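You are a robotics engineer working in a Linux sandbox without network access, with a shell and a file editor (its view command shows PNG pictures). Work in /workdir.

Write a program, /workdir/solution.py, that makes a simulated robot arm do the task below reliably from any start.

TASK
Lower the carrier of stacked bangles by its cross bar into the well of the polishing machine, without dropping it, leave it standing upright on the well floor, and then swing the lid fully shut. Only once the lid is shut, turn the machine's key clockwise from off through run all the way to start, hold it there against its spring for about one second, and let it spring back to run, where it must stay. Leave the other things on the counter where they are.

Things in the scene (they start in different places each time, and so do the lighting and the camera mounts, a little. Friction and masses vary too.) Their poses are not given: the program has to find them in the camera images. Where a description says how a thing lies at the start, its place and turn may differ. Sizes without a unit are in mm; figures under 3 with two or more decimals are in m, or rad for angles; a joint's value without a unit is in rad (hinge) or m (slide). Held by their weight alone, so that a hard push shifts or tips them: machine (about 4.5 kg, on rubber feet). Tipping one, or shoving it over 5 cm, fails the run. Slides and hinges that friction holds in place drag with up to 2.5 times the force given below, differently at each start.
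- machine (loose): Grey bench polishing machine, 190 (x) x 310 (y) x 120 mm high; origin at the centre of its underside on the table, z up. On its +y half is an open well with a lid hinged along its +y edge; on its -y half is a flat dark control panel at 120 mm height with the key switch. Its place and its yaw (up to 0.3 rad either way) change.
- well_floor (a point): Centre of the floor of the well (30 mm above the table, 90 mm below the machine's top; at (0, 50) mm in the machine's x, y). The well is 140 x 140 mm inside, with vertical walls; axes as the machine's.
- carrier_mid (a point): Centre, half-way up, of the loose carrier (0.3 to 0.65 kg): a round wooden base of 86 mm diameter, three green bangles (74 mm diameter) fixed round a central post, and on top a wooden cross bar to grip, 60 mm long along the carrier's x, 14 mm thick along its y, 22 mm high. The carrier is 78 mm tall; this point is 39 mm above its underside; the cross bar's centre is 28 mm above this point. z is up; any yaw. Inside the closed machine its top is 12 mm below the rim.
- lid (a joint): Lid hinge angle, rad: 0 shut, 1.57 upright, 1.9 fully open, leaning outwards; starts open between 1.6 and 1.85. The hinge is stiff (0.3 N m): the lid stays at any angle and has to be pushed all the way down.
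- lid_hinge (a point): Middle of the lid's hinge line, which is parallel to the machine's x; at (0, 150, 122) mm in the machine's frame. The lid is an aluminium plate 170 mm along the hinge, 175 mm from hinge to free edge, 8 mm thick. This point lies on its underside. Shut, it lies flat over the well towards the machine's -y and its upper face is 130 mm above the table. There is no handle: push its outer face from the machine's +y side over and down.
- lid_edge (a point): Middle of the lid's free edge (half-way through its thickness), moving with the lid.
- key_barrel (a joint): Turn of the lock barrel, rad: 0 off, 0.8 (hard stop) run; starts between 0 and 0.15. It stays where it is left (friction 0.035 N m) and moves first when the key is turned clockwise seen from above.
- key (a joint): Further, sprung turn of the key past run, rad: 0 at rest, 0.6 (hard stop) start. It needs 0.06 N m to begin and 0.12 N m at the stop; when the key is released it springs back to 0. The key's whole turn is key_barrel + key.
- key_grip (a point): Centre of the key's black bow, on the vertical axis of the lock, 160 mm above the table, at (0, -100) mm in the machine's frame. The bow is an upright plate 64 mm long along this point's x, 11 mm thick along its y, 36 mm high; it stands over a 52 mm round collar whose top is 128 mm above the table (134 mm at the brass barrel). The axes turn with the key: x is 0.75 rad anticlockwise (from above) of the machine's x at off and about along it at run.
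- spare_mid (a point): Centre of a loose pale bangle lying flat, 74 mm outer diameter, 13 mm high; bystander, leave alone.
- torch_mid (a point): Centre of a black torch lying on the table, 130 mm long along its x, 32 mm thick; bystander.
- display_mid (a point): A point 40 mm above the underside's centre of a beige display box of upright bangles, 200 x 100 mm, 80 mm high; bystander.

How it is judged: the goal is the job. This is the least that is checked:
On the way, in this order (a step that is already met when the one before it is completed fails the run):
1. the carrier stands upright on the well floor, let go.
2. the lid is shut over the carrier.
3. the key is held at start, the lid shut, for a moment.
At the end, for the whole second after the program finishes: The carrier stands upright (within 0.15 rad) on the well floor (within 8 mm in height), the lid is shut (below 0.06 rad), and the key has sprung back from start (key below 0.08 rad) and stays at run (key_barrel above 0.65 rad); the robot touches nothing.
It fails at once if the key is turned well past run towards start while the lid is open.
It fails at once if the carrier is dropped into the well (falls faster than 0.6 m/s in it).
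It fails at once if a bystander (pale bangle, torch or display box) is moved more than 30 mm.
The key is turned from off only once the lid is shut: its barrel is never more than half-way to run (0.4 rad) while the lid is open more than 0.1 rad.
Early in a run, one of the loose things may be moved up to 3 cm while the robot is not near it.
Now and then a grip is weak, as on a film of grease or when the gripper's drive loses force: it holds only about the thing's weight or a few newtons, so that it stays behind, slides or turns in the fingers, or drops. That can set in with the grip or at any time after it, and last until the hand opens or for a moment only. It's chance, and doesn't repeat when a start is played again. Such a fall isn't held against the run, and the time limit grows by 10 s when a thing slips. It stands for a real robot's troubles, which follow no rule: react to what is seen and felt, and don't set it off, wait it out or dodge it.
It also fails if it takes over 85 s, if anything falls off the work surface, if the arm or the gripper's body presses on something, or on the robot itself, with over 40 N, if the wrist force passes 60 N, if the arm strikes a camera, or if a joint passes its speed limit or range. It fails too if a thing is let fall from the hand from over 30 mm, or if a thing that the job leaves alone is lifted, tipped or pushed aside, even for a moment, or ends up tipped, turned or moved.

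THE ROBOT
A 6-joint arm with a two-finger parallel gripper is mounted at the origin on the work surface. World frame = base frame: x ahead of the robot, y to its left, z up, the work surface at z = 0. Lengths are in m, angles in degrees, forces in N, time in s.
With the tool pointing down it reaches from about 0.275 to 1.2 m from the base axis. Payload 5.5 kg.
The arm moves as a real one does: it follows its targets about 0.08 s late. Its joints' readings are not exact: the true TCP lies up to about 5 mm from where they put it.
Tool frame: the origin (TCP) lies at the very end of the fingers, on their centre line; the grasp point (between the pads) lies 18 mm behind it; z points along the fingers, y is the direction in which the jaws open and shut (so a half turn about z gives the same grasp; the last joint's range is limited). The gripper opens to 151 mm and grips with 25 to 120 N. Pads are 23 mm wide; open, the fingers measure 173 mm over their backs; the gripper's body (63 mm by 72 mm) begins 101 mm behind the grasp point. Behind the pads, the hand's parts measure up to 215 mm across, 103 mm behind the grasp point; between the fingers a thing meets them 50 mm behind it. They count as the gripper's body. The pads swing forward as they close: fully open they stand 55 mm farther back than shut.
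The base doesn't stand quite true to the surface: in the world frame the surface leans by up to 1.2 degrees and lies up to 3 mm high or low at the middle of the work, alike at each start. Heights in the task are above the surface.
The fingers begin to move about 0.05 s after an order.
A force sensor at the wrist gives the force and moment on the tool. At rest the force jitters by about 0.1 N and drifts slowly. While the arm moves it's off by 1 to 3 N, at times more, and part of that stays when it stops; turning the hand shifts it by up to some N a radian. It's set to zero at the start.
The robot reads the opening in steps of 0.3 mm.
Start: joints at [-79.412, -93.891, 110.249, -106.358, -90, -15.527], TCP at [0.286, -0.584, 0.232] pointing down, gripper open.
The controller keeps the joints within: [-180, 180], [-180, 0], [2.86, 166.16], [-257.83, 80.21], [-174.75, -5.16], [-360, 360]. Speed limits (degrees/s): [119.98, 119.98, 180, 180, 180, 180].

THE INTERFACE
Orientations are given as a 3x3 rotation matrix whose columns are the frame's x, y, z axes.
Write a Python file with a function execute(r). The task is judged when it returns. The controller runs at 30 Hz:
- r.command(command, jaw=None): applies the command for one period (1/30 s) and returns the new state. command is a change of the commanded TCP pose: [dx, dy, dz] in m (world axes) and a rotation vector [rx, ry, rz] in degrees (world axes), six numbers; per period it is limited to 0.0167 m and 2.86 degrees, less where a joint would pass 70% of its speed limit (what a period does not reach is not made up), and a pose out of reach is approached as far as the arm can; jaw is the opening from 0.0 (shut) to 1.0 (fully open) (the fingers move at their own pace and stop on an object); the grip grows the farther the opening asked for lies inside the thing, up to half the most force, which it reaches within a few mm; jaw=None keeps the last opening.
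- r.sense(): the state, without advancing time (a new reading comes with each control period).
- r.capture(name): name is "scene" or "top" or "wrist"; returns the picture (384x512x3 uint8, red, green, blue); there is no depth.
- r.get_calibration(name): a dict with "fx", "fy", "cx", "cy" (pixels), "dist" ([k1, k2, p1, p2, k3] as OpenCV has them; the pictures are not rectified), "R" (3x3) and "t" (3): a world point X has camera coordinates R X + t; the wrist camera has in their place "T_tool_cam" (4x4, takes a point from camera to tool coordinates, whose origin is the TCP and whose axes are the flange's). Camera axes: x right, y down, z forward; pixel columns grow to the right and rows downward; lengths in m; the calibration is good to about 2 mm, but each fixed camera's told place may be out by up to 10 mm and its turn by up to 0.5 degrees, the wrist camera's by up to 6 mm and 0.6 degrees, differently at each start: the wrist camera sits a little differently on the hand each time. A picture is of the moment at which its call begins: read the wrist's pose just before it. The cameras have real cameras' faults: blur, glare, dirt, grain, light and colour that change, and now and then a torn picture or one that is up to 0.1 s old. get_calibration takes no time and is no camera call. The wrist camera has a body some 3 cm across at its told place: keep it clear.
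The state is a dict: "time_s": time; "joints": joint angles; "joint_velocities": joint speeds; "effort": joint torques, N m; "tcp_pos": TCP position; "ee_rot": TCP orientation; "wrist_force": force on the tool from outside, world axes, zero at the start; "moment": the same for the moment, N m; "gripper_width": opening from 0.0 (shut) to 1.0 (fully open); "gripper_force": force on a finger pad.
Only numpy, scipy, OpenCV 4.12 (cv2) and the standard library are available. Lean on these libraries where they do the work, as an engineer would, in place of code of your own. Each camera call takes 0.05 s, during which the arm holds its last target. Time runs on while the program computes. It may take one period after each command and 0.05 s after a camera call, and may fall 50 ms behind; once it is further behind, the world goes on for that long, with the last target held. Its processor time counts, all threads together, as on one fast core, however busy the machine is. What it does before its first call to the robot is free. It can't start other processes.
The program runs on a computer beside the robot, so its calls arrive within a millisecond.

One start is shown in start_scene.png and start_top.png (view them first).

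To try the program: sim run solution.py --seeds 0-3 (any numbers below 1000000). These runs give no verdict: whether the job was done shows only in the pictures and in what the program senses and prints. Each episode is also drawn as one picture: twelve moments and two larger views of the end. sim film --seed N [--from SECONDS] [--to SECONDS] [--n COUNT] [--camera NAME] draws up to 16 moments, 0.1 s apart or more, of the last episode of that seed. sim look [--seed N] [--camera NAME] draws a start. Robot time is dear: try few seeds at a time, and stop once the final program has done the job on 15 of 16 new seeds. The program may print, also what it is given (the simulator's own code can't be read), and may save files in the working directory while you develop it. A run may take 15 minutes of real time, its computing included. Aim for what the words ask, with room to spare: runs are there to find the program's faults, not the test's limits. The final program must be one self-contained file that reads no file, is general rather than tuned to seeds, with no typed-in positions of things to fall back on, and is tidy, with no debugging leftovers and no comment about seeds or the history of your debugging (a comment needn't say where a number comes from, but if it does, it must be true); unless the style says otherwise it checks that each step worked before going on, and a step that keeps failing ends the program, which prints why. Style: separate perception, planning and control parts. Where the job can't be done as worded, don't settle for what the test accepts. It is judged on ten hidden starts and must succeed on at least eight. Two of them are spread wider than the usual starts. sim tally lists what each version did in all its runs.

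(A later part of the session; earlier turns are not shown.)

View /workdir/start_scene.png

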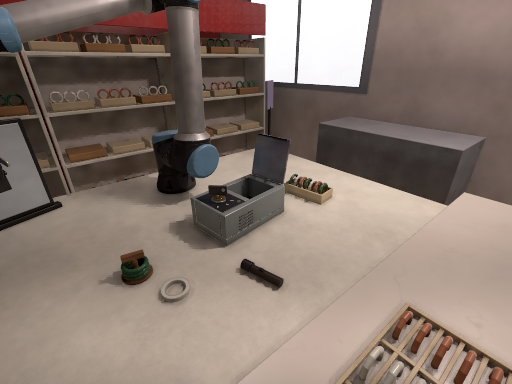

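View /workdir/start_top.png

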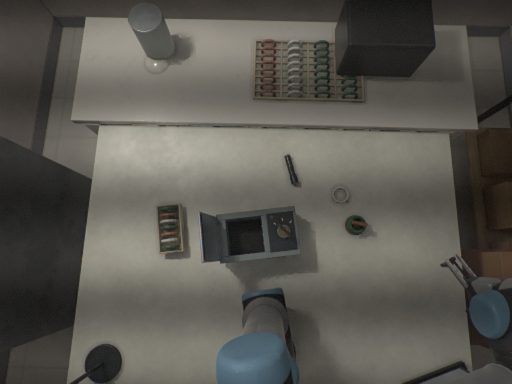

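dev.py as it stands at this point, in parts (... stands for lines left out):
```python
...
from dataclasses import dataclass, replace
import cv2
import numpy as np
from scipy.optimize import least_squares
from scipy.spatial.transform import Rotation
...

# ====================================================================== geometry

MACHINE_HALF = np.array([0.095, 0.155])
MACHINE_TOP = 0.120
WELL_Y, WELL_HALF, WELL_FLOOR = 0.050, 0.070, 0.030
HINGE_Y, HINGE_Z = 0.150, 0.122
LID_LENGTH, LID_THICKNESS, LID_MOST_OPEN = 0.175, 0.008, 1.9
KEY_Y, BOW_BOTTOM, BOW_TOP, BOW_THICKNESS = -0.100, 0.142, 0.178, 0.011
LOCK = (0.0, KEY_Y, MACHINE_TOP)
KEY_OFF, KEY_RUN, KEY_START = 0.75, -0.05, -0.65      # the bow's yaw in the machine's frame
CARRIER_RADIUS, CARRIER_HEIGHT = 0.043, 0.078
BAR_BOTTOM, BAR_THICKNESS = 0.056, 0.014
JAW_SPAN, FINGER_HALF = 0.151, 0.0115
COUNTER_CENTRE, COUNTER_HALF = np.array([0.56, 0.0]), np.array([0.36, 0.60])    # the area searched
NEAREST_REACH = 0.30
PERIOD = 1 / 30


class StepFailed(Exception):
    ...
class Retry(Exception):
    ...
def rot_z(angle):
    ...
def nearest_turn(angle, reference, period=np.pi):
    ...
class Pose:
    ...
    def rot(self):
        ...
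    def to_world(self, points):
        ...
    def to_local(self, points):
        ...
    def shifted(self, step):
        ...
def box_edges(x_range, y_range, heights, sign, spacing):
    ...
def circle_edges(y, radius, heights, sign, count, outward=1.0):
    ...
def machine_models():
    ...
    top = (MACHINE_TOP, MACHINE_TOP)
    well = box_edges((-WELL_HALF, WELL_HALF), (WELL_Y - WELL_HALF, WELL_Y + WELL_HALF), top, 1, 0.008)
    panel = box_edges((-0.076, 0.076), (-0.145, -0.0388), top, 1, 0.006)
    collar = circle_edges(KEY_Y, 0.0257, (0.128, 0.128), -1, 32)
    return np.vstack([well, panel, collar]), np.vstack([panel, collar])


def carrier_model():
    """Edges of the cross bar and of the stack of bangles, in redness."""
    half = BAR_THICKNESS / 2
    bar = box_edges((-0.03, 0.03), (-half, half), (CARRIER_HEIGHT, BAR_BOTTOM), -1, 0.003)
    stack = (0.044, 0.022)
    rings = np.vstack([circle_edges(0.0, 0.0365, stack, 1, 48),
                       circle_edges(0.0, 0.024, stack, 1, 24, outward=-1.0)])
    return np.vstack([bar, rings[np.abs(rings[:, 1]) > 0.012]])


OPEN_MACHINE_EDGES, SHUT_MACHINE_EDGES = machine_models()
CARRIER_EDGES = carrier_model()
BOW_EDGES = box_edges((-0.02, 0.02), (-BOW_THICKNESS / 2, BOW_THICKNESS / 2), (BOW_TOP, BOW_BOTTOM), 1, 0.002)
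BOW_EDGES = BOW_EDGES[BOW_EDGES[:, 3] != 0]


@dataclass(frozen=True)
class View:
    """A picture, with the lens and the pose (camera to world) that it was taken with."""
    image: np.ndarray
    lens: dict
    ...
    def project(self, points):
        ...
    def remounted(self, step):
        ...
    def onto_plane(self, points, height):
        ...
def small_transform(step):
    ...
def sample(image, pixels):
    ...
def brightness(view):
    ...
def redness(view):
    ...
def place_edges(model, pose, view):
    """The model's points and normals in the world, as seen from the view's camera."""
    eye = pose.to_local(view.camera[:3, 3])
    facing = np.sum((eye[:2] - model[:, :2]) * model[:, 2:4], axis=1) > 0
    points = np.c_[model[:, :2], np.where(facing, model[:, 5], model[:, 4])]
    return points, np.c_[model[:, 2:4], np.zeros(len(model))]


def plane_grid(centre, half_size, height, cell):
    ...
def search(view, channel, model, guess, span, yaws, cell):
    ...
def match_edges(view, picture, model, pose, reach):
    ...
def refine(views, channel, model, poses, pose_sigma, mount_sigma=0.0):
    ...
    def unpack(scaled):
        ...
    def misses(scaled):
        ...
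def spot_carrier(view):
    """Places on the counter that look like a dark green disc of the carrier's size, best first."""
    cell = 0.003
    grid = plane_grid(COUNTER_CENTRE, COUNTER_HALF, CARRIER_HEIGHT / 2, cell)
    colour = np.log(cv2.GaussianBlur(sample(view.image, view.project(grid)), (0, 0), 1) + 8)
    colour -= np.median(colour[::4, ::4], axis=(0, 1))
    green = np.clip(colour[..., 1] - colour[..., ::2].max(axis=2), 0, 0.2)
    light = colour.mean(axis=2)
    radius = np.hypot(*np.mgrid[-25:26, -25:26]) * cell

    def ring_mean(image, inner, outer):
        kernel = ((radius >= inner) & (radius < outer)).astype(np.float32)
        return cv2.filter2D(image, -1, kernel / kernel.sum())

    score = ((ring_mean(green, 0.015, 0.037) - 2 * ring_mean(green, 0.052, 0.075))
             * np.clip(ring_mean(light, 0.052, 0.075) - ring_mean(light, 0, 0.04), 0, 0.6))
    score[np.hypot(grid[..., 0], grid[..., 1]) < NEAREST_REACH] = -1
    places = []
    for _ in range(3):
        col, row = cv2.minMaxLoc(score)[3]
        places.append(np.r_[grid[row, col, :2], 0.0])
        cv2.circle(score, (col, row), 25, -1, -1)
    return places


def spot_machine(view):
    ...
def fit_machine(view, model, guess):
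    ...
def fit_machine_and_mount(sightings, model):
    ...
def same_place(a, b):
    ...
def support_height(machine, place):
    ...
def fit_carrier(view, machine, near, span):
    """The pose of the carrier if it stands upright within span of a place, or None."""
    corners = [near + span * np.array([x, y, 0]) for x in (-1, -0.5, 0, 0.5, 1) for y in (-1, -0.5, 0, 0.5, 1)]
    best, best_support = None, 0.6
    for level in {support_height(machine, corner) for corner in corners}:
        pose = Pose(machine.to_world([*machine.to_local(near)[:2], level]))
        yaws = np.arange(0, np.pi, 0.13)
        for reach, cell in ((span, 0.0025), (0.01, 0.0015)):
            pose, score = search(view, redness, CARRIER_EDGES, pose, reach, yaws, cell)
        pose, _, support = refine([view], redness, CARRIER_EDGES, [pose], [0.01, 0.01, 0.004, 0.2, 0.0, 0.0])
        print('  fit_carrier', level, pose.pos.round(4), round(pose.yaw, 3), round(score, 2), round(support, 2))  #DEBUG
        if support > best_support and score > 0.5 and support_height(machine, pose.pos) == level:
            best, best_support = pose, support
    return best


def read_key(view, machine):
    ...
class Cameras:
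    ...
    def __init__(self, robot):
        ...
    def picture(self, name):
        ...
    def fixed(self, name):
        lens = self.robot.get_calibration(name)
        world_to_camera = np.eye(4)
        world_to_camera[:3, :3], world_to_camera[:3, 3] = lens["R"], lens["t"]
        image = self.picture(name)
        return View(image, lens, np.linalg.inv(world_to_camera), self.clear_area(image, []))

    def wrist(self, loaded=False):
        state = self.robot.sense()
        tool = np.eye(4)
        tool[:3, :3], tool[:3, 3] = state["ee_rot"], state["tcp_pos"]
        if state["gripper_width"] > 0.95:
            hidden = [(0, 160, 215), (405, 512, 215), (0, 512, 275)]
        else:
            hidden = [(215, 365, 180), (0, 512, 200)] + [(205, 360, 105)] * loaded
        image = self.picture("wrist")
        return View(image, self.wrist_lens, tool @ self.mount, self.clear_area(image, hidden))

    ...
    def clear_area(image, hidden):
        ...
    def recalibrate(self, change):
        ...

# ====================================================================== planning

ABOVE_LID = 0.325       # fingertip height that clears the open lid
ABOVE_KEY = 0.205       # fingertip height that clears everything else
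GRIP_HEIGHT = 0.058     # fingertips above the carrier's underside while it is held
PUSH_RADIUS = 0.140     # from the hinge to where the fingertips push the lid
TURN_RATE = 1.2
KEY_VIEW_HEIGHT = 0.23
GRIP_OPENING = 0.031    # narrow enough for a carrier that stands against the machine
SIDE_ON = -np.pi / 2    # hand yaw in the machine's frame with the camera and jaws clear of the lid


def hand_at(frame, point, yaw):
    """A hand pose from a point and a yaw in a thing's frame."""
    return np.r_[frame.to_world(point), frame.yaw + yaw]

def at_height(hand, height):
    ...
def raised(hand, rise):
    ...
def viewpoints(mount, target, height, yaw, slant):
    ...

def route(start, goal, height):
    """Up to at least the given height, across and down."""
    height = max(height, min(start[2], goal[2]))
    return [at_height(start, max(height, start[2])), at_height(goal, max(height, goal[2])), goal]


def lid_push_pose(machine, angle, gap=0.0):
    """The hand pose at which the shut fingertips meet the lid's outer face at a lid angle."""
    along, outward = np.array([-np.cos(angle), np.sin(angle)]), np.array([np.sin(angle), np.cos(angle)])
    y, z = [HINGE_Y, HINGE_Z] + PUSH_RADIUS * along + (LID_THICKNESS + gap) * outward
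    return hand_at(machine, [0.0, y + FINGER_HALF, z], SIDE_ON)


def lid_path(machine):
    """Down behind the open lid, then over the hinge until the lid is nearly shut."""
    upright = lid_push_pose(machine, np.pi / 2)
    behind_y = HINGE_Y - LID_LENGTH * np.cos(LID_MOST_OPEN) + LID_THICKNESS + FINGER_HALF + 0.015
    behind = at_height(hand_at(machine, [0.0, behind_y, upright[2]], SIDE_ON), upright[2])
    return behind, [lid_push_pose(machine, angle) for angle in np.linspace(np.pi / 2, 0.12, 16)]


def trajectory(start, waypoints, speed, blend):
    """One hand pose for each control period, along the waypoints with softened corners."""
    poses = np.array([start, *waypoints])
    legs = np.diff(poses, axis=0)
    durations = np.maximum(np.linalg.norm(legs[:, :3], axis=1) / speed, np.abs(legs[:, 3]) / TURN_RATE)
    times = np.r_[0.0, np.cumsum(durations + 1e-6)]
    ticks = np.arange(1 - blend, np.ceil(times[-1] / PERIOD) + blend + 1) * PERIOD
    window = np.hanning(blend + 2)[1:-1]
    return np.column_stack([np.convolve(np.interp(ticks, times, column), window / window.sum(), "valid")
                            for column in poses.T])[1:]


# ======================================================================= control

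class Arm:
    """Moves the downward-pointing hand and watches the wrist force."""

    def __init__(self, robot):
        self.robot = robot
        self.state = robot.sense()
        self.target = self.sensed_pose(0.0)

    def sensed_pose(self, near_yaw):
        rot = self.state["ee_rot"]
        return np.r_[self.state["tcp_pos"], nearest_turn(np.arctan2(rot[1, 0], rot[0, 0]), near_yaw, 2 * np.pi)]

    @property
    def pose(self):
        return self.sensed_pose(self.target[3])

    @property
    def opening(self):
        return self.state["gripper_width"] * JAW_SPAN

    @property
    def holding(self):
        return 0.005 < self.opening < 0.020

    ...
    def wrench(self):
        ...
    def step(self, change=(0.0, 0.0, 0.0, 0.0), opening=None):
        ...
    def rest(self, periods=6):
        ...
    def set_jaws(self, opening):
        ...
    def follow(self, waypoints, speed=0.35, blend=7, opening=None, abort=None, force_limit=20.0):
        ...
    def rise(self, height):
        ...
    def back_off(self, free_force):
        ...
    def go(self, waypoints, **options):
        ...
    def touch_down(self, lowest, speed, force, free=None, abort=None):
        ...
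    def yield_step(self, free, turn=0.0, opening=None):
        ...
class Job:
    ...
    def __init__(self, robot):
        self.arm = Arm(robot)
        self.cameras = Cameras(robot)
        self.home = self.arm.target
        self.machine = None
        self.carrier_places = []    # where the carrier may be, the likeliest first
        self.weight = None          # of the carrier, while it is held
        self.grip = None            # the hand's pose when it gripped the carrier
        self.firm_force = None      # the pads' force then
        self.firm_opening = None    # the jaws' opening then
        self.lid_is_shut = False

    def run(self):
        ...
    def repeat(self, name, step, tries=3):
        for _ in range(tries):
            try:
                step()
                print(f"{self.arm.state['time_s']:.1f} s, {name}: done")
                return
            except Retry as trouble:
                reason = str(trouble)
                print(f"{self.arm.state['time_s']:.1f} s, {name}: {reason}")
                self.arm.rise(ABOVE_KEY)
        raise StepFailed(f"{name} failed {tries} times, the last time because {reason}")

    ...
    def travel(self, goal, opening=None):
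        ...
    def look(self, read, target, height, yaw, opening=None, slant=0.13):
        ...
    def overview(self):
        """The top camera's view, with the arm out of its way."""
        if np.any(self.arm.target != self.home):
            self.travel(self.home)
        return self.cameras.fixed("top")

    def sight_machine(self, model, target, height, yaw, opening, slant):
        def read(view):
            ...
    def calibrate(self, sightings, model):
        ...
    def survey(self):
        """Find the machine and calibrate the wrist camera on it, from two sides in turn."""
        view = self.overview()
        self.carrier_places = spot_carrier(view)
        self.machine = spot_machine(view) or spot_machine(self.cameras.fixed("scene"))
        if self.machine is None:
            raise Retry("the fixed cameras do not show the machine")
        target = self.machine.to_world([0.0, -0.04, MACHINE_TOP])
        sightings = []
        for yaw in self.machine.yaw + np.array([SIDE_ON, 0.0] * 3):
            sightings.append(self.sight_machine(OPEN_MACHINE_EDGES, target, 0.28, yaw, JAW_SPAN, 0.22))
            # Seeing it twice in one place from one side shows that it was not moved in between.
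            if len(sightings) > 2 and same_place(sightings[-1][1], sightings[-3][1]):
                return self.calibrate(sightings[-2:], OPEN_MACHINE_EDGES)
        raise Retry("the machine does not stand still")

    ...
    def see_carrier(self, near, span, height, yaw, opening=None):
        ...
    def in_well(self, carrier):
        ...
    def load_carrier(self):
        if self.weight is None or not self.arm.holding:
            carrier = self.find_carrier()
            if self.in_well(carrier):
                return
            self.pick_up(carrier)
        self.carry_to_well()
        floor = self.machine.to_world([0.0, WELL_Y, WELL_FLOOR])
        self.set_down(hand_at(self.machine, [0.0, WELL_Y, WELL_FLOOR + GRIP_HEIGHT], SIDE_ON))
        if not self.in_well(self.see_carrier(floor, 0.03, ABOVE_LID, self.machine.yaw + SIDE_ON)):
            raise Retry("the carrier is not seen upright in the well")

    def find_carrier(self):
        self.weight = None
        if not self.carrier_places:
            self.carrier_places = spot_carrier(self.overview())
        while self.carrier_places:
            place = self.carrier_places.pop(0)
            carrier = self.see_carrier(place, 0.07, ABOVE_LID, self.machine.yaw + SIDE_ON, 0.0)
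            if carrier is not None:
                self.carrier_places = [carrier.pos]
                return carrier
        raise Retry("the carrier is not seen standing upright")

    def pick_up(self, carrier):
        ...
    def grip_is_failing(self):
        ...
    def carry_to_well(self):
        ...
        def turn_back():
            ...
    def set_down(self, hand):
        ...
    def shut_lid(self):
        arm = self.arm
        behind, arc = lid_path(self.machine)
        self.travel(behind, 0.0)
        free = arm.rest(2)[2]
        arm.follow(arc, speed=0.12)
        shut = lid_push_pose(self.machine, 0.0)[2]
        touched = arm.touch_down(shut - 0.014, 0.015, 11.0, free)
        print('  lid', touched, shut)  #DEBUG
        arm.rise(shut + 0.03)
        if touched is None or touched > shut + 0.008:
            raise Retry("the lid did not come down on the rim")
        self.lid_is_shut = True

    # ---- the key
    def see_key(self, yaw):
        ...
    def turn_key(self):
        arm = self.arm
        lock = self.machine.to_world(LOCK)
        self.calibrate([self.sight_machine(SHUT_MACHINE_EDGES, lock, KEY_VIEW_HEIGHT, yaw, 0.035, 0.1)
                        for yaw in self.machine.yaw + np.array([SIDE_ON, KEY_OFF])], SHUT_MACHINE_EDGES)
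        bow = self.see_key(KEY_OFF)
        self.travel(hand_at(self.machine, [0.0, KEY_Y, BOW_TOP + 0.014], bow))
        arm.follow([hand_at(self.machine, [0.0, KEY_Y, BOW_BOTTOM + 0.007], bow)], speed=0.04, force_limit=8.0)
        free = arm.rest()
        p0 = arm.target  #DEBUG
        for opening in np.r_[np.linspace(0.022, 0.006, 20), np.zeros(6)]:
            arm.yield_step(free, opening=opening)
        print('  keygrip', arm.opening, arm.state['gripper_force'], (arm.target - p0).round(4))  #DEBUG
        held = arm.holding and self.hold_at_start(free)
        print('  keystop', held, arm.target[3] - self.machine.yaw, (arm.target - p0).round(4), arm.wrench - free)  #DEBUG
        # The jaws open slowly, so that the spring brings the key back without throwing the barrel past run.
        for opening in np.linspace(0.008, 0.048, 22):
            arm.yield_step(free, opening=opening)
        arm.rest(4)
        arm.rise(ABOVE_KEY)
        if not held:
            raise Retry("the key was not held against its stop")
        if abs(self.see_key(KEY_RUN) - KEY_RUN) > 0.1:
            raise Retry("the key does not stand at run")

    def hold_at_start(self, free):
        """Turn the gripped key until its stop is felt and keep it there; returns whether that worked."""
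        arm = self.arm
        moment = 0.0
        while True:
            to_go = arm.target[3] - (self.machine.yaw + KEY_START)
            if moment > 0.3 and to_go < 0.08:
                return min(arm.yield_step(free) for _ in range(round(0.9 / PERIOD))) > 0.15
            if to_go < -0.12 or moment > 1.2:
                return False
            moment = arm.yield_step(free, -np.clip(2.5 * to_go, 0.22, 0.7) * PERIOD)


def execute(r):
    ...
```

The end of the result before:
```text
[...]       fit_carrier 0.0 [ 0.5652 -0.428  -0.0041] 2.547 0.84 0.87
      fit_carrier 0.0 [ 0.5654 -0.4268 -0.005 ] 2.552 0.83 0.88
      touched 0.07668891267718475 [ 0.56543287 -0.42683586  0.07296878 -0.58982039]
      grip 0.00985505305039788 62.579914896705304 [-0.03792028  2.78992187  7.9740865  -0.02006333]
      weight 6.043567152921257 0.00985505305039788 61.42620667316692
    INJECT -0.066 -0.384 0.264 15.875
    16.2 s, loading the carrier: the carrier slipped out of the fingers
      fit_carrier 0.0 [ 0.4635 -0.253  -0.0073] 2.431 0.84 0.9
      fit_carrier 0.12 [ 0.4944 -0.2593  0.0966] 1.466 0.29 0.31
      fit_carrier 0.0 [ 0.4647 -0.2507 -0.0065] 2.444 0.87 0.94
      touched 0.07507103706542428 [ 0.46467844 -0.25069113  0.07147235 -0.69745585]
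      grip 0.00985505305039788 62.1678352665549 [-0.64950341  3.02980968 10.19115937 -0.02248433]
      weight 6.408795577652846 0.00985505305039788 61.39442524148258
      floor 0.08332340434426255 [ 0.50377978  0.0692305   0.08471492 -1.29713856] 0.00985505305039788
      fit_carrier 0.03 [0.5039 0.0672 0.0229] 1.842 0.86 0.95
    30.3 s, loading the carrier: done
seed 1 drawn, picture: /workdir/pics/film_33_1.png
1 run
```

```bash
cd /workdir; python3 - <<'E'
s=open('dev.py').read()
def R(a,b):
    global s
    assert a in s,a
    s=s.replace(a,b)
R('"""Places on the counter that look like a dark green disc of the carrier\'s size, best first."""','"""The place on the counter that looks most like a dark green disc of the carrier\'s size."""')
R('''    places = []
    for _ in range(3):
        col, row = cv2.minMaxLoc(score)[3]
        places.append(np.r_[grid[row, col, :2], 0.0])
        cv2.circle(score, (col, row), 25, -1, -1)
    return places
''','''    col, row = cv2.minMaxLoc(score)[3]
    return np.r_[grid[row, col, :2], 0.0]
''')
R('''"""The top camera's view, with the arm out of its way."""''','''"""The fixed cameras' views, the better one first, with the arm out of their way."""''')
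R('return self.cameras.fixed("top")','return self.cameras.fixed("top"), self.cameras.fixed("scene")')
R('''        view = self.overview()
        self.carrier_places = spot_carrier(view)
        self.machine = spot_machine(view) or spot_machine(self.cameras.fixed("scene"))
''','''        top, scene = self.overview()
        self.carrier_places = [spot_carrier(top), spot_carrier(scene)]
        self.machine = spot_machine(top) or spot_machine(scene)
''')
R("self.carrier_places = spot_carrier(self.overview())","self.carrier_places = [spot_carrier(view) for view in self.overview()]")
R("if to_go < -0.12 or moment > 1.2:","if to_go < -0.12 or moment > 1.2 or not arm.holding:")
R('''                step()
                print(f"{self.arm.state['time_s']:.1f} s, {name}: done")
''','''                outcome = step()
                print(f"{self.arm.state['time_s']:.1f} s, {name}: done, {outcome}")
''')
R('''        for _ in range(tries):
            try:''','''        """Run a step, which returns its outcome in words or raises Retry, until it has worked."""
        for _ in range(tries):
            try:''')
R('''                return self.calibrate(sightings[-2:], OPEN_MACHINE_EDGES)
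''','''                self.calibrate(sightings[-2:], OPEN_MACHINE_EDGES)
                return f"it stands at {self.machine.pos[:2].round(3)}, turned {self.machine.yaw:.2f} rad"
''')
R('''            if self.in_well(carrier):
                return
''','''            if self.in_well(carrier):
                return "it is seen upright in the well"
''')
R('''            raise Retry("the carrier is not seen upright in the well")
''','''            raise Retry("the carrier is not seen upright in the well")
        return "it was set down and is seen upright in the well"
''')
R('''        self.lid_is_shut = True
''','''        self.lid_is_shut = True
        return f"it stopped {1000 * (touched - shut):+.1f} mm from where it was expected to"
''')
R('''        if abs(self.see_key(KEY_RUN) - KEY_RUN) > 0.1:
            raise Retry("the key does not stand at run")
''','''        off_run = self.see_key(KEY_RUN) - KEY_RUN
        if abs(off_run) > 0.07:
            raise Retry("the key does not stand at run")
        return f"it was held at start and is seen {off_run:+.2f} rad from run"
''')
R('''# ======================================================================= control

class Arm:
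    """Moves the downward-pointing hand and watches the wrist force."""
''','''# ======================================================================= control

class Arm:
    """Moves the downward-pointing hand and watches the wrist force."""
''')
R('''    """The model's points and normals in the world, as seen from the view's camera."""''','''    """The model's points and normals in its own frame, as the view's camera sees them."""''')
R("CARRIER_RADIUS, CARRIER_HEIGHT = 0.043, 0.078\nBAR_BOTTOM, BAR_THICKNESS = 0.056, 0.014","CARRIER_HEIGHT, BAR_BOTTOM, BAR_THICKNESS = 0.078, 0.056, 0.014")
R('''def carrier_model():''','''def bow_model():
    """The long edges of the key's dark bow where it crosses the bright collar, in brightness."""
    half = BOW_THICKNESS / 2
    edges = box_edges((-0.02, 0.02), (-half, half), (BOW_TOP, BOW_BOTTOM), 1, 0.002)
    return edges[edges[:, 3] != 0]


def carrier_model():''')
R('''BOW_EDGES = box_edges((-0.02, 0.02), (-BOW_THICKNESS / 2, BOW_THICKNESS / 2), (BOW_TOP, BOW_BOTTOM), 1, 0.002)
BOW_EDGES = BOW_EDGES[BOW_EDGES[:, 3] != 0]
''','BOW_EDGES = bow_model()\n')
R("def lid_push_pose(machine, angle, gap=0.0):","def lid_push_pose(machine, angle):")
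R("(LID_THICKNESS + gap)","LID_THICKNESS")
R("    corners = [near","    places = [near");R("corner) for corner in corners","place) for place in places")
R('''"""Down behind the open lid, then over the hinge until the lid is nearly shut."""''','''"""A pose behind the open lid, and waypoints from there over the hinge until it is nearly shut."""''')
R("TURN_RATE = 1.2\nKEY_VIEW_HEIGHT = 0.23\n","KEY_VIEW_HEIGHT = 0.23\nTURN_RATE = 1.2         # of the hand in free moves\n")
R('''    def holding(self):
''','''    def holding(self):
        """Whether the shut jaws have something as thick as the cross bar or the bow between them."""
''')
R('''    def wrist(self, loaded=False):
''','''    def wrist(self, loaded=False):
        """The wrist camera's view, without the fingers and, if loaded, the carrier in them."""
''')
open('dev.py','w').write(s)
open('solution.py','w').write(''.join(l for l in s.splitlines(True) if '#DEBUG' not in l))
E
cat solution.py; awk 'length>120' solution.py
```

```text
"""Load the bangle carrier into the polishing machine, shut the lid and start it with the key.

Parts: geometry (sizes from the task), perception (edge models fitted to pictures),
planning (hand poses and paths), control (moves, guarded moves, grips) and the job's steps.
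Units are m, rad, N and s. The hand always points down, so its pose is (x, y, z, yaw).
"""
from dataclasses import dataclass, replace

import cv2
import numpy as np
from scipy.optimize import least_squares
from scipy.spatial.transform import Rotation

cv2.setNumThreads(1)

# ====================================================================== geometry

MACHINE_HALF = np.array([0.095, 0.155])
MACHINE_TOP = 0.120
WELL_Y, WELL_HALF, WELL_FLOOR = 0.050, 0.070, 0.030
HINGE_Y, HINGE_Z = 0.150, 0.122
LID_LENGTH, LID_THICKNESS, LID_MOST_OPEN = 0.175, 0.008, 1.9
KEY_Y, BOW_BOTTOM, BOW_TOP, BOW_THICKNESS = -0.100, 0.142, 0.178, 0.011
LOCK = (0.0, KEY_Y, MACHINE_TOP)
KEY_OFF, KEY_RUN, KEY_START = 0.75, -0.05, -0.65      # the bow's yaw in the machine's frame
CARRIER_HEIGHT, BAR_BOTTOM, BAR_THICKNESS = 0.078, 0.056, 0.014
JAW_SPAN, FINGER_HALF = 0.151, 0.0115
COUNTER_CENTRE, COUNTER_HALF = np.array([0.56, 0.0]), np.array([0.36, 0.60])    # the area searched
NEAREST_REACH = 0.30
PERIOD = 1 / 30


class StepFailed(Exception):
    """A step did not work and trying again will not help."""


class Retry(Exception):
    """A step did not work this time."""


def rot_z(angle):
    c, s = np.cos(angle), np.sin(angle)
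    return np.array([[c, -s, 0.0], [s, c, 0.0], [0.0, 0.0, 1.0]])


def nearest_turn(angle, reference, period=np.pi):
    """The angle, give or take whole periods, that lies nearest to the reference."""
    return angle + period * np.round((reference - angle) / period)


@dataclass(frozen=True)
class Pose:
    """Where a thing stands: the centre of its underside, its yaw and its slight lean."""
    pos: np.ndarray
    yaw: float = 0.0
    lean: tuple = (0.0, 0.0)

    @property
    def rot(self):
        return Rotation.from_rotvec([*self.lean, 0.0]).as_matrix() @ rot_z(self.yaw)

    def to_world(self, points):
        return np.asarray(points) @ self.rot.T + self.pos

    def to_local(self, points):
        return (np.asarray(points) - self.pos) @ self.rot

    def shifted(self, step):
        """This pose changed by (x, y, z, yaw, lean about x, lean about y)."""
        return Pose(self.pos + step[:3], self.yaw + step[3], tuple(self.lean + step[4:6]))


# ==================================================================== perception
# An edge model has one row for each point on an edge: x, y, the normal's x and y, the height
# of the edge when the normal faces away from the camera and when it faces the camera, and the
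# sign of the picture's change along the normal.

def box_edges(x_range, y_range, heights, sign, spacing):
    rows = []
    for axis, (ends, span) in enumerate(((x_range, y_range), (y_range, x_range))):
        count = max(2, round((span[1] - span[0]) / spacing))
        for end, outward in zip(ends, (-1.0, 1.0)):
            for along in np.linspace(*span, 2 * count + 1)[1::2]:
                row = (end, along, outward, 0.0) if axis == 0 else (along, end, 0.0, outward)
                rows.append([*row, *heights, sign])
    return np.array(rows)


def circle_edges(y, radius, heights, sign, count, outward=1.0):
    return np.array([[radius * np.cos(a), y + radius * np.sin(a),
                      outward * np.cos(a), outward * np.sin(a), *heights, sign]
                     for a in np.linspace(0, 2 * np.pi, count, endpoint=False)])


def machine_models():
    """Edges of the machine's top in brightness: (with the lid open, with the lid shut)."""
    top = (MACHINE_TOP, MACHINE_TOP)
    well = box_edges((-WELL_HALF, WELL_HALF), (WELL_Y - WELL_HALF, WELL_Y + WELL_HALF), top, 1, 0.008)
    panel = box_edges((-0.076, 0.076), (-0.145, -0.0388), top, 1, 0.006)
    collar = circle_edges(KEY_Y, 0.0257, (0.128, 0.128), -1, 32)
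    return np.vstack([well, panel, collar]), np.vstack([panel, collar])


def bow_model():
    """The long edges of the key's dark bow where it crosses the bright collar, in brightness."""
    half = BOW_THICKNESS / 2
    edges = box_edges((-0.02, 0.02), (-half, half), (BOW_TOP, BOW_BOTTOM), 1, 0.002)
    return edges[edges[:, 3] != 0]


def carrier_model():
    """Edges of the cross bar and of the stack of bangles, in redness."""
    half = BAR_THICKNESS / 2
    bar = box_edges((-0.03, 0.03), (-half, half), (CARRIER_HEIGHT, BAR_BOTTOM), -1, 0.003)
    stack = (0.044, 0.022)
    rings = np.vstack([circle_edges(0.0, 0.0365, stack, 1, 48),
                       circle_edges(0.0, 0.024, stack, 1, 24, outward=-1.0)])
    return np.vstack([bar, rings[np.abs(rings[:, 1]) > 0.012]])


OPEN_MACHINE_EDGES, SHUT_MACHINE_EDGES = machine_models()
CARRIER_EDGES = carrier_model()
BOW_EDGES = bow_model()


@dataclass(frozen=True)
class View:
    """A picture, with the lens and the pose (camera to world) that it was taken with."""
    image: np.ndarray
    lens: dict
    camera: np.ndarray
    clear: np.ndarray       # 1 where the hand does not hide the scene

    def project(self, points):
        local = (points - self.camera[:3, 3]) @ self.camera[:3, :3]
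        x, y = local[..., 0] / local[..., 2], local[..., 1] / local[..., 2]
        k1, k2, p1, p2, k3 = self.lens["dist"]
        r2 = np.minimum(x * x + y * y, 1.5)
        radial = 1 + r2 * (k1 + r2 * (k2 + r2 * k3))
        u = x * radial + 2 * p1 * x * y + p2 * (r2 + 2 * x * x)
        v = y * radial + 2 * p2 * x * y + p1 * (r2 + 2 * y * y)
        return np.stack([self.lens["fx"] * u + self.lens["cx"], self.lens["fy"] * v + self.lens["cy"]], -1)

    def remounted(self, step):
        return replace(self, camera=self.camera @ small_transform(step))

    def onto_plane(self, points, height):
        """Where the points appear to lie on a level plane."""
        eye = self.camera[:3, 3]
        return eye + (points - eye) * (height - eye[2]) / (points[..., 2:] - eye[2])


def small_transform(step):
    transform = np.eye(4)
    transform[:3, 3] = step[:3]
    transform[:3, :3] = Rotation.from_rotvec(step[3:]).as_matrix()
    return transform


def sample(image, pixels):
    return cv2.remap(image, pixels.astype(np.float32), None, cv2.INTER_LINEAR, borderMode=cv2.BORDER_REPLICATE)


def brightness(view):
    return np.log(view.image.mean(axis=2) + 10)


def redness(view):
    """Wood is positive, the green bangles are negative and grey is zero."""
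    red, green = cv2.GaussianBlur(view.image, (0, 0), 0.7).transpose(2, 0, 1)[:2]
    balance = np.median((red[::4, ::4] + 5) / (green[::4, ::4] + 5))
    return 2 * (red - balance * green) / (red + green + np.median(green[::4, ::4]))


def place_edges(model, pose, view):
    """The model's points and normals in its own frame, as the view's camera sees them."""
    eye = pose.to_local(view.camera[:3, 3])
    facing = np.sum((eye[:2] - model[:, :2]) * model[:, 2:4], axis=1) > 0
    points = np.c_[model[:, :2], np.where(facing, model[:, 5], model[:, 4])]
    return points, np.c_[model[:, 2:4], np.zeros(len(model))]


def plane_grid(centre, half_size, height, cell):
    """World points of a level grid; x runs along the columns and y down the rows."""
    nx, ny = np.ceil(np.broadcast_to(half_size, 2) / cell).astype(int)
    x, y = np.meshgrid(centre[0] + cell * np.arange(-nx, nx + 1), centre[1] + cell * np.arange(-ny, ny + 1))
    return np.stack([x, y, np.full_like(x, height)], -1)


def search(view, channel, model, guess, span, yaws, cell):
    """Best match of an edge model within span of the guess: (pose, score up to 1)."""
    height = guess.pos[2] + model[:, 4].mean()
    templates = []
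    for yaw in yaws:
        pose = replace(guess, yaw=yaw)
        points, normals = place_edges(model, pose, view)
        offsets = (view.onto_plane(pose.to_world(points), height) - guess.pos)[:, :2]
        templates.append((np.rint(offsets / cell).astype(int), (normals @ pose.rot.T)[:, :2] * model[:, 6:]))
    reach = max(np.abs(cells).max() for cells, _ in templates)
    grid = plane_grid(guess.pos, np.asarray(span) + reach * cell, height, cell)
    pixels = view.project(grid)
    flat = cv2.GaussianBlur(sample(channel(view), pixels), (0, 0), 1.2)
    slope = np.dstack([cv2.Sobel(flat, -1, 1, 0), cv2.Sobel(flat, -1, 0, 1)]) / 8
    slope *= (sample(view.clear, pixels) / np.hypot(np.linalg.norm(slope, axis=2), 0.02))[..., None]
    best = (guess, -1.0)
    for yaw, (cells, normals) in zip(yaws, templates):
        kernel = np.zeros((2 * reach + 1, 2 * reach + 1, 2), np.float32)
        np.add.at(kernel, (cells[:, 1] + reach, cells[:, 0] + reach), normals / len(model))
        _, score, _, (col, row) = cv2.minMaxLoc(cv2.matchTemplate(slope, kernel, cv2.TM_CCORR))
        if score > best[1]:
            best = (Pose(np.r_[grid[row + reach, col + reach, :2], guess.pos[2]], yaw, guess.lean), score)
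    return best


def match_edges(view, picture, model, pose, reach):
    """Look along each model point's normal for its edge, up to reach pixels away.

    Returns the points that have one, the edges' pixels, the normals in the picture and the
    number of points in sight.
    """
    points, normals = place_edges(model, pose, view)
    pixels = view.project(pose.to_world(points))
    along = view.project(pose.to_world(points + 0.001 * np.cross([0, 0, 1], normals))) - pixels
    along /= np.linalg.norm(along, axis=1, keepdims=True)
    across = np.c_[-along[:, 1], along[:, 0]]
    steps = np.arange(-reach - 1, reach + 1.01, 0.25)
    lines = pixels[:, None] + steps[:, None] * across[:, None]
    profile = np.mean([sample(picture, lines + side * along[:, None]) for side in (-1.5, 0, 1.5)], axis=0)
    rise = (profile[:, 8:] - profile[:, :-8]) * model[:, 6:]
    steps = steps[4:-4]
    peak = np.argmax(rise * np.exp(-0.5 * (steps / reach) ** 2), axis=1)
    in_sight = sample(view.clear, lines).min(axis=1) > 0.5
    found = in_sight & (rise[np.arange(len(peak)), peak] > 0.05)
    return points[found], (pixels + steps[peak, None] * across)[found], across[found], in_sight.sum()


def refine(views, channel, model, poses, pose_sigma, mount_sigma=0.0):
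    """Fit one pose, and if asked the camera's mount, to the edges in the views.

    poses holds a first guess for each view. Returns the pose, the change of the mount and the
    share of the model's points in sight that lie on an edge in the worst view.
    """
    sigma = np.r_[pose_sigma, np.broadcast_to(mount_sigma, 6)]
    free = sigma > 0
    pictures = [channel(view) for view in views]
    start, moved_views = poses[0], views

    def unpack(scaled):
        step = np.zeros(12)
        step[free] = scaled * sigma[free]
        return start.shifted(step[:6]), step[6:]

    def misses(scaled):
        pose, mount = unpack(scaled)
        return [np.sum((view.remounted(mount).project(pose.to_world(points)) - pixels) * across, axis=1)
                for view, (points, pixels, across, _) in zip(views, matches)]

    scaled = np.zeros(free.sum())
    for reach, tolerance in ((6, 2.0), (3, 0.7), (2, 0.5)):
        matches = [match_edges(view, picture, model, pose, reach)
                   for view, picture, pose in zip(moved_views, pictures, poses)]
        scaled = least_squares(lambda s: np.concatenate([*misses(s), 0.5 * s]), scaled, loss="soft_l1",
                               f_scale=tolerance, ftol=1e-3, max_nfev=12).x
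        pose, mount = unpack(scaled)
        poses, moved_views = [pose] * len(views), [view.remounted(mount) for view in views]
    support = min(np.sum(np.abs(miss) < 1.5) / max(match[3], 0.4 * len(model))
                  for miss, match in zip(misses(scaled), matches))
    return pose, mount, support


def spot_carrier(view):
    """The place on the counter that looks most like a dark green disc of the carrier's size."""
    cell = 0.003
    grid = plane_grid(COUNTER_CENTRE, COUNTER_HALF, CARRIER_HEIGHT / 2, cell)
    colour = np.log(cv2.GaussianBlur(sample(view.image, view.project(grid)), (0, 0), 1) + 8)
    colour -= np.median(colour[::4, ::4], axis=(0, 1))
    green = np.clip(colour[..., 1] - colour[..., ::2].max(axis=2), 0, 0.2)
    light = colour.mean(axis=2)
    radius = np.hypot(*np.mgrid[-25:26, -25:26]) * cell

    def ring_mean(image, inner, outer):
        kernel = ((radius >= inner) & (radius < outer)).astype(np.float32)
        return cv2.filter2D(image, -1, kernel / kernel.sum())

    score = ((ring_mean(green, 0.015, 0.037) - 2 * ring_mean(green, 0.052, 0.075))
             * np.clip(ring_mean(light, 0.052, 0.075) - ring_mean(light, 0, 0.04), 0, 0.6))
    score[np.hypot(grid[..., 0], grid[..., 1]) < NEAREST_REACH] = -1
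    col, row = cv2.minMaxLoc(score)[3]
    return np.r_[grid[row, col, :2], 0.0]


def spot_machine(view):
    """The machine's rough pose anywhere on the counter, or None."""
    pose, score = search(view, brightness, OPEN_MACHINE_EDGES, Pose(np.r_[COUNTER_CENTRE, 0.0]),
                         COUNTER_HALF - MACHINE_HALF, np.arange(-0.6, 0.61, 0.05), 0.003)
    return pose if score > 0.45 else None


def fit_machine(view, model, guess):
    """The machine's pose near a guess, or None."""
    pose, score = search(view, brightness, model, guess, 0.06, guess.yaw + np.arange(-0.21, 0.22, 0.03), 0.002)
    pose, _, support = refine([view], brightness, model, [pose], [0.03, 0.03, 0.006, 0.1, 0.0, 0.0])
    return pose if support > 0.6 else None


def fit_machine_and_mount(sightings, model):
    """The machine's pose and the change of the wrist camera's mount, or None.

    sightings are (view, pose) pairs of the machine standing still, from different hand yaws.
    """
    views, poses = zip(*sightings)
    pose, mount, support = refine(views, brightness, model, poses,
                                  [0.03, 0.03, 0.008, 0.1, 0.003, 0.003], [0.003] * 3 + [0.003] * 3)
    return (pose, mount) if support > 0.55 and np.linalg.norm(mount[:3]) < 0.014 else None


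def same_place(a, b):
    return np.linalg.norm(a.pos - b.pos) < 0.0015 and abs(a.yaw - b.yaw) < 0.012


def support_height(machine, place):
    """Height in the machine's frame of what lies under a place: well floor, machine top or counter."""
    x, y, _ = machine.to_local(place)
    if max(abs(x), abs(y - WELL_Y)) < WELL_HALF:
        return WELL_FLOOR
    return MACHINE_TOP if np.all(np.abs([x, y]) < MACHINE_HALF) else 0.0


def fit_carrier(view, machine, near, span):
    """The pose of the carrier if it stands upright within span of a place, or None."""
    places = [near + span * np.array([x, y, 0]) for x in (-1, -0.5, 0, 0.5, 1) for y in (-1, -0.5, 0, 0.5, 1)]
    best, best_support = None, 0.6
    for level in {support_height(machine, place) for place in places}:
        pose = Pose(machine.to_world([*machine.to_local(near)[:2], level]))
        yaws = np.arange(0, np.pi, 0.13)
        for reach, cell in ((span, 0.0025), (0.01, 0.0015)):
            pose, score = search(view, redness, CARRIER_EDGES, pose, reach, yaws, cell)
< truncated lines 338-520 >
...ts, speed=0.35, blend=7, opening=None, abort=None, force_limit=20.0):
        """Follow waypoints; returns False if abort() ended the move early."""
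        start_force = self.wrench[:3]
        for pose in trajectory(self.target, waypoints, speed, blend):
            self.step(pose - self.target, opening)
            if np.linalg.norm(self.wrench[:3] - start_force) > force_limit:
                self.back_off(start_force)
                raise Retry("the hand met something in its way")
            if abort and abort():
                return False
        return True

    def rise(self, height):
        """Go straight up to a height, unless the hand is above it already."""
        if self.target[2] < height:
            self.follow([at_height(self.target, height)], speed=0.2, force_limit=np.inf)

    def back_off(self, free_force):
        """Give way to the force on the hand until it is gone."""
        for _ in range(30):
            force = self.wrench[:3] - free_force
            if np.linalg.norm(force) < 5.0:
                break
            self.step(np.r_[0.002 * force / np.linalg.norm(force), 0.0])

    def go(self, waypoints, **options):
        """Follow waypoints in free space and come to rest, making up for what the arm fell short."""
        self.follow(waypoints, **options)
        self.rest(5)
        shortfall = np.abs(self.pose - self.target)
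        if shortfall[:3].max() > 0.002 or shortfall[3] > 0.02:
            self.rest(5)
            self.target = self.pose
            self.follow(waypoints[-1:], speed=0.1)
            self.rest(5)

    def touch_down(self, lowest, speed, force, free=None, abort=None):
        """Go down until the hand is pushed up with the given force; returns the height, or None."""
        free = self.rest()[2] if free is None else free
        while self.target[2] > lowest and not (abort and abort()):
            push = self.wrench[2] - free
            if push > force:
                return self.pose[2]
            self.step([0.0, 0.0, -speed * PERIOD * np.clip(1 - push / force, 0.3, 1), 0.0])
        return None

    def yield_step(self, free, turn=0.0, opening=None):
        """One period of turning while giving way sideways; returns the resisting moment."""
        force = (self.wrench - free)[:2]
        excess = force - np.clip(force, -1.5, 1.5)
        self.step([*np.clip(excess * 2e-5, -0.0006, 0.0006), 0.0, turn], opening)
        return (self.wrench - free)[3]


# ======================================================================= the job

class Job:
    """The steps of the job, each with its check."""

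    def __init__(self, robot):
        self.arm = Arm(robot)
        self.cameras = Cameras(robot)
        self.home = self.arm.target
        self.machine = None
        self.carrier_places = []    # where the carrier may be, the likeliest first
        self.weight = None          # of the carrier, while it is held
        self.grip = None            # the hand's pose when it gripped the carrier
        self.firm_force = None      # the pads' force then
        self.firm_opening = None    # the jaws' opening then
        self.lid_is_shut = False

    def run(self):
        self.repeat("finding the machine", self.survey)
        self.repeat("loading the carrier", self.load_carrier, tries=5)
        self.repeat("shutting the lid", self.shut_lid)
        self.repeat("turning the key", self.turn_key)

    def repeat(self, name, step, tries=3):
        """Run a step, which returns its outcome in words or raises Retry, until it has worked."""
        for _ in range(tries):
            try:
                outcome = step()
                print(f"{self.arm.state['time_s']:.1f} s, {name}: done, {outcome}")
                return
            except Retry as trouble:
                reason = str(trouble)
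                print(f"{self.arm.state['time_s']:.1f} s, {name}: {reason}")
                self.arm.rise(ABOVE_KEY)
        raise StepFailed(f"{name} failed {tries} times, the last time because {reason}")

    # ---- getting about and looking

    def travel(self, goal, opening=None):
        """Go to a pose, clearing the key and, if the way leads near it, the open lid."""
        height = ABOVE_KEY
        if self.machine is not None and not self.lid_is_shut:
            if self.machine.to_local([self.arm.target[:3], goal[:3]])[:, 1].max() > WELL_Y + 0.01:
                height = ABOVE_LID
        self.arm.go(route(self.arm.target, goal, height), opening=opening)

    def look(self, read, target, height, yaw, opening=None, slant=0.13):
        """What read(view) makes of a target from the first viewpoint that shows it, or None."""
        for hand in viewpoints(self.cameras.mount, target, height, yaw, slant):
            self.travel(hand, opening)
            result = read(self.cameras.wrist())
            if result is not None:
                return result
        return None

    def overview(self):
        """The fixed cameras' views, the better one first, with the arm out of their way."""
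        if np.any(self.arm.target != self.home):
            self.travel(self.home)
        return self.cameras.fixed("top"), self.cameras.fixed("scene")

    def sight_machine(self, model, target, height, yaw, opening, slant):
        def read(view):
            pose = fit_machine(view, model, self.machine)
            return None if pose is None else (view, pose)

        sighting = self.look(read, target, height, yaw, opening, slant)
        if sighting is None:
            raise Retry("the wrist camera does not show the machine")
        return sighting

    def calibrate(self, sightings, model):
        fit = fit_machine_and_mount(sightings, model)
        if fit is None:
            raise Retry("the views of the machine disagree")
        self.machine, change = fit
        self.cameras.recalibrate(change)

    def survey(self):
        """Find the machine and calibrate the wrist camera on it, from two sides in turn."""
        top, scene = self.overview()
        self.carrier_places = [spot_carrier(top), spot_carrier(scene)]
        self.machine = spot_machine(top) or spot_machine(scene)
        if self.machine is None:
            raise Retry("the fixed cameras do not show the machine")
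        target = self.machine.to_world([0.0, -0.04, MACHINE_TOP])
        sightings = []
        for yaw in self.machine.yaw + np.array([SIDE_ON, 0.0] * 3):
            sightings.append(self.sight_machine(OPEN_MACHINE_EDGES, target, 0.28, yaw, JAW_SPAN, 0.22))
            # Seeing it twice in one place from one side shows that it was not moved in between.
            if len(sightings) > 2 and same_place(sightings[-1][1], sightings[-3][1]):
                self.calibrate(sightings[-2:], OPEN_MACHINE_EDGES)
                return f"it stands at {self.machine.pos[:2].round(3)}, turned {self.machine.yaw:.2f} rad"
        raise Retry("the machine does not stand still")

    # ---- the carrier

    def see_carrier(self, near, span, height, yaw, opening=None):
        return self.look(lambda view: fit_carrier(view, self.machine, near, span),
                         near + [0.0, 0.0, 0.05], height, yaw, opening, 0.11)

    def in_well(self, carrier):
        return carrier is not None and support_height(self.machine, carrier.pos) == WELL_FLOOR

    def load_carrier(self):
        if self.weight is None or not self.arm.holding:
            carrier = self.find_carrier()
            if self.in_well(carrier):
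                return "it is seen upright in the well"
            self.pick_up(carrier)
        self.carry_to_well()
        floor = self.machine.to_world([0.0, WELL_Y, WELL_FLOOR])
        self.set_down(hand_at(self.machine, [0.0, WELL_Y, WELL_FLOOR + GRIP_HEIGHT], SIDE_ON))
        if not self.in_well(self.see_carrier(floor, 0.03, ABOVE_LID, self.machine.yaw + SIDE_ON)):
            raise Retry("the carrier is not seen upright in the well")
        return "it was set down and is seen upright in the well"

    def find_carrier(self):
        self.weight = None
        if not self.carrier_places:
            self.carrier_places = [spot_carrier(view) for view in self.overview()]
        while self.carrier_places:
            place = self.carrier_places.pop(0)
            carrier = self.see_carrier(place, 0.07, ABOVE_LID, self.machine.yaw + SIDE_ON, 0.0)
            if carrier is not None:
                self.carrier_places = [carrier.pos]
                return carrier
        raise Retry("the carrier is not seen standing upright")

    def pick_up(self, carrier):
        """Feel for the cross bar's height, grip the bar, and lift a little to weigh the carrier."""
        arm = self.arm
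        yaw = nearest_turn(carrier.yaw, self.machine.yaw + SIDE_ON)
        carrier = self.see_carrier(carrier.pos, 0.04, carrier.pos[2] + ABOVE_KEY + 0.015, yaw)
        if carrier is None:
            raise Retry("the carrier is not seen from close by")
        bar_top = np.r_[carrier.pos + [0.0, 0.0, CARRIER_HEIGHT], nearest_turn(carrier.yaw, yaw)]
        self.travel(raised(bar_top, 0.022))
        touched = arm.touch_down(bar_top[2] - 0.014, 0.014, 2.5)
        if touched is None:
            raise Retry("the cross bar is not where it was seen")
        self.grip = at_height(bar_top, touched - CARRIER_HEIGHT + GRIP_HEIGHT)
        arm.follow([at_height(bar_top, touched + 0.003)], speed=0.1, force_limit=np.inf)
        arm.set_jaws(GRIP_OPENING)
        arm.follow([self.grip], speed=0.025, force_limit=8.0)
        unloaded = arm.rest()[2]
        arm.set_jaws(0.0)
        self.firm_force, self.firm_opening = arm.state["gripper_force"], arm.opening
        if not arm.holding or self.firm_force < 25.0:
            arm.set_jaws(GRIP_OPENING)
            raise Retry("the grip on the cross bar is not firm")
        arm.follow([raised(self.grip, 0.012)], speed=0.06, force_limit=40.0)
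        self.weight = max(unloaded - arm.rest()[2], 0.0)
        if self.weight < 2.0 or self.grip_is_failing():
            self.set_down(self.grip)
            raise Retry("the carrier slid in the fingers as it was lifted")

    def grip_is_failing(self):
        return (self.arm.state["gripper_force"] < 0.85 * self.firm_force
                or abs(self.arm.opening - self.firm_opening) > 0.001)

    def carry_to_well(self):
        """Over the key to above the well, where the machine's place is checked once more."""
        arm = self.arm

        def turn_back():
            return self.grip_is_failing() and np.linalg.norm((arm.target - self.grip)[:2]) < 0.02

        hover = hand_at(self.machine, [0.0, WELL_Y, BOW_TOP + 0.028 + GRIP_HEIGHT], SIDE_ON)
        arrived = arm.follow(route(arm.target, hover, hover[2]), speed=0.4, blend=13,
                             abort=lambda: not arm.holding or turn_back())
        if not arm.holding:
            self.weight = None
            self.carrier_places = [np.r_[arm.target[:2], self.machine.pos[2]]]
            raise Retry("the carrier slipped out of the fingers")
        if not arrived:
            self.set_down(self.grip)
            raise Retry("the grip weakened, so the carrier was put back")
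        arm.rest(4)
        self.machine = fit_machine(self.cameras.wrist(loaded=True), OPEN_MACHINE_EDGES, self.machine) or self.machine

    def set_down(self, hand):
        """Lower the carrier until it stands, which it should with the hand at the given pose, and let go."""
        arm = self.arm
        self.carrier_places = [hand[:3] - [0.0, 0.0, GRIP_HEIGHT]]
        if arm.target[2] > hand[2] + 0.028:
            arm.follow([at_height(hand, arm.target[2]), raised(hand, 0.028)], speed=0.2, blend=11,
                       abort=lambda: not arm.holding)
        touched = arm.touch_down(hand[2] - 0.015, 0.018, self.weight + 1.5, abort=lambda: not arm.holding)
        if touched is None and arm.holding:
            raise Retry("nothing was felt under the carrier")
        arm.set_jaws(GRIP_OPENING)
        self.weight = None

    # ---- the lid

    def shut_lid(self):
        arm = self.arm
        behind, arc = lid_path(self.machine)
        self.travel(behind, 0.0)
        free = arm.rest(2)[2]
        arm.follow(arc, speed=0.12)
        shut = lid_push_pose(self.machine, 0.0)[2]
        touched = arm.touch_down(shut - 0.014, 0.015, 11.0, free)
        arm.rise(shut + 0.03)
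        if touched is None or touched > shut + 0.008:
            raise Retry("the lid did not come down on the rim")
        self.lid_is_shut = True
        return f"it stopped {1000 * (touched - shut):+.1f} mm from where it was expected to"

    # ---- the key

    def see_key(self, yaw):
        """The bow's yaw in the machine's frame."""
        bow = self.look(lambda view: read_key(view, self.machine), self.machine.to_world(LOCK),
                        KEY_VIEW_HEIGHT, self.machine.yaw + yaw, slant=0.1)
        if bow is None:
            raise Retry("the key is not seen")
        return bow

    def turn_key(self):
        arm = self.arm
        lock = self.machine.to_world(LOCK)
        self.calibrate([self.sight_machine(SHUT_MACHINE_EDGES, lock, KEY_VIEW_HEIGHT, yaw, 0.035, 0.1)
                        for yaw in self.machine.yaw + np.array([SIDE_ON, KEY_OFF])], SHUT_MACHINE_EDGES)
        bow = self.see_key(KEY_OFF)
        self.travel(hand_at(self.machine, [0.0, KEY_Y, BOW_TOP + 0.014], bow))
        arm.follow([hand_at(self.machine, [0.0, KEY_Y, BOW_BOTTOM + 0.007], bow)], speed=0.04, force_limit=8.0)
        free = arm.rest()
        for opening in np.r_[np.linspace(0.022, 0.006, 20), np.zeros(6)]:
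            arm.yield_step(free, opening=opening)
        held = arm.holding and self.hold_at_start(free)
        # The jaws open slowly, so that the spring brings the key back without throwing the barrel past run.
        for opening in np.linspace(0.008, 0.048, 22):
            arm.yield_step(free, opening=opening)
        arm.rest(4)
        arm.rise(ABOVE_KEY)
        if not held:
            raise Retry("the key was not held against its stop")
        off_run = self.see_key(KEY_RUN) - KEY_RUN
        if abs(off_run) > 0.07:
            raise Retry("the key does not stand at run")
        return f"it was held at start and is seen {off_run:+.2f} rad from run"

    def hold_at_start(self, free):
        """Turn the gripped key until its stop is felt and keep it there; returns whether that worked."""
        arm = self.arm
        moment = 0.0
        while True:
            to_go = arm.target[3] - (self.machine.yaw + KEY_START)
            if moment > 0.3 and to_go < 0.08:
                return min(arm.yield_step(free) for _ in range(round(0.9 / PERIOD))) > 0.15
            if to_go < -0.12 or moment > 1.2 or not arm.holding:
                return False
            moment = arm.yield_step(free, -np.clip(2.5 * to_go, 0.22, 0.7) * PERIOD)


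def execute(r):
    try:
        Job(r).run()
    except StepFailed as failure:
        print(f"stopped: {failure}")
```

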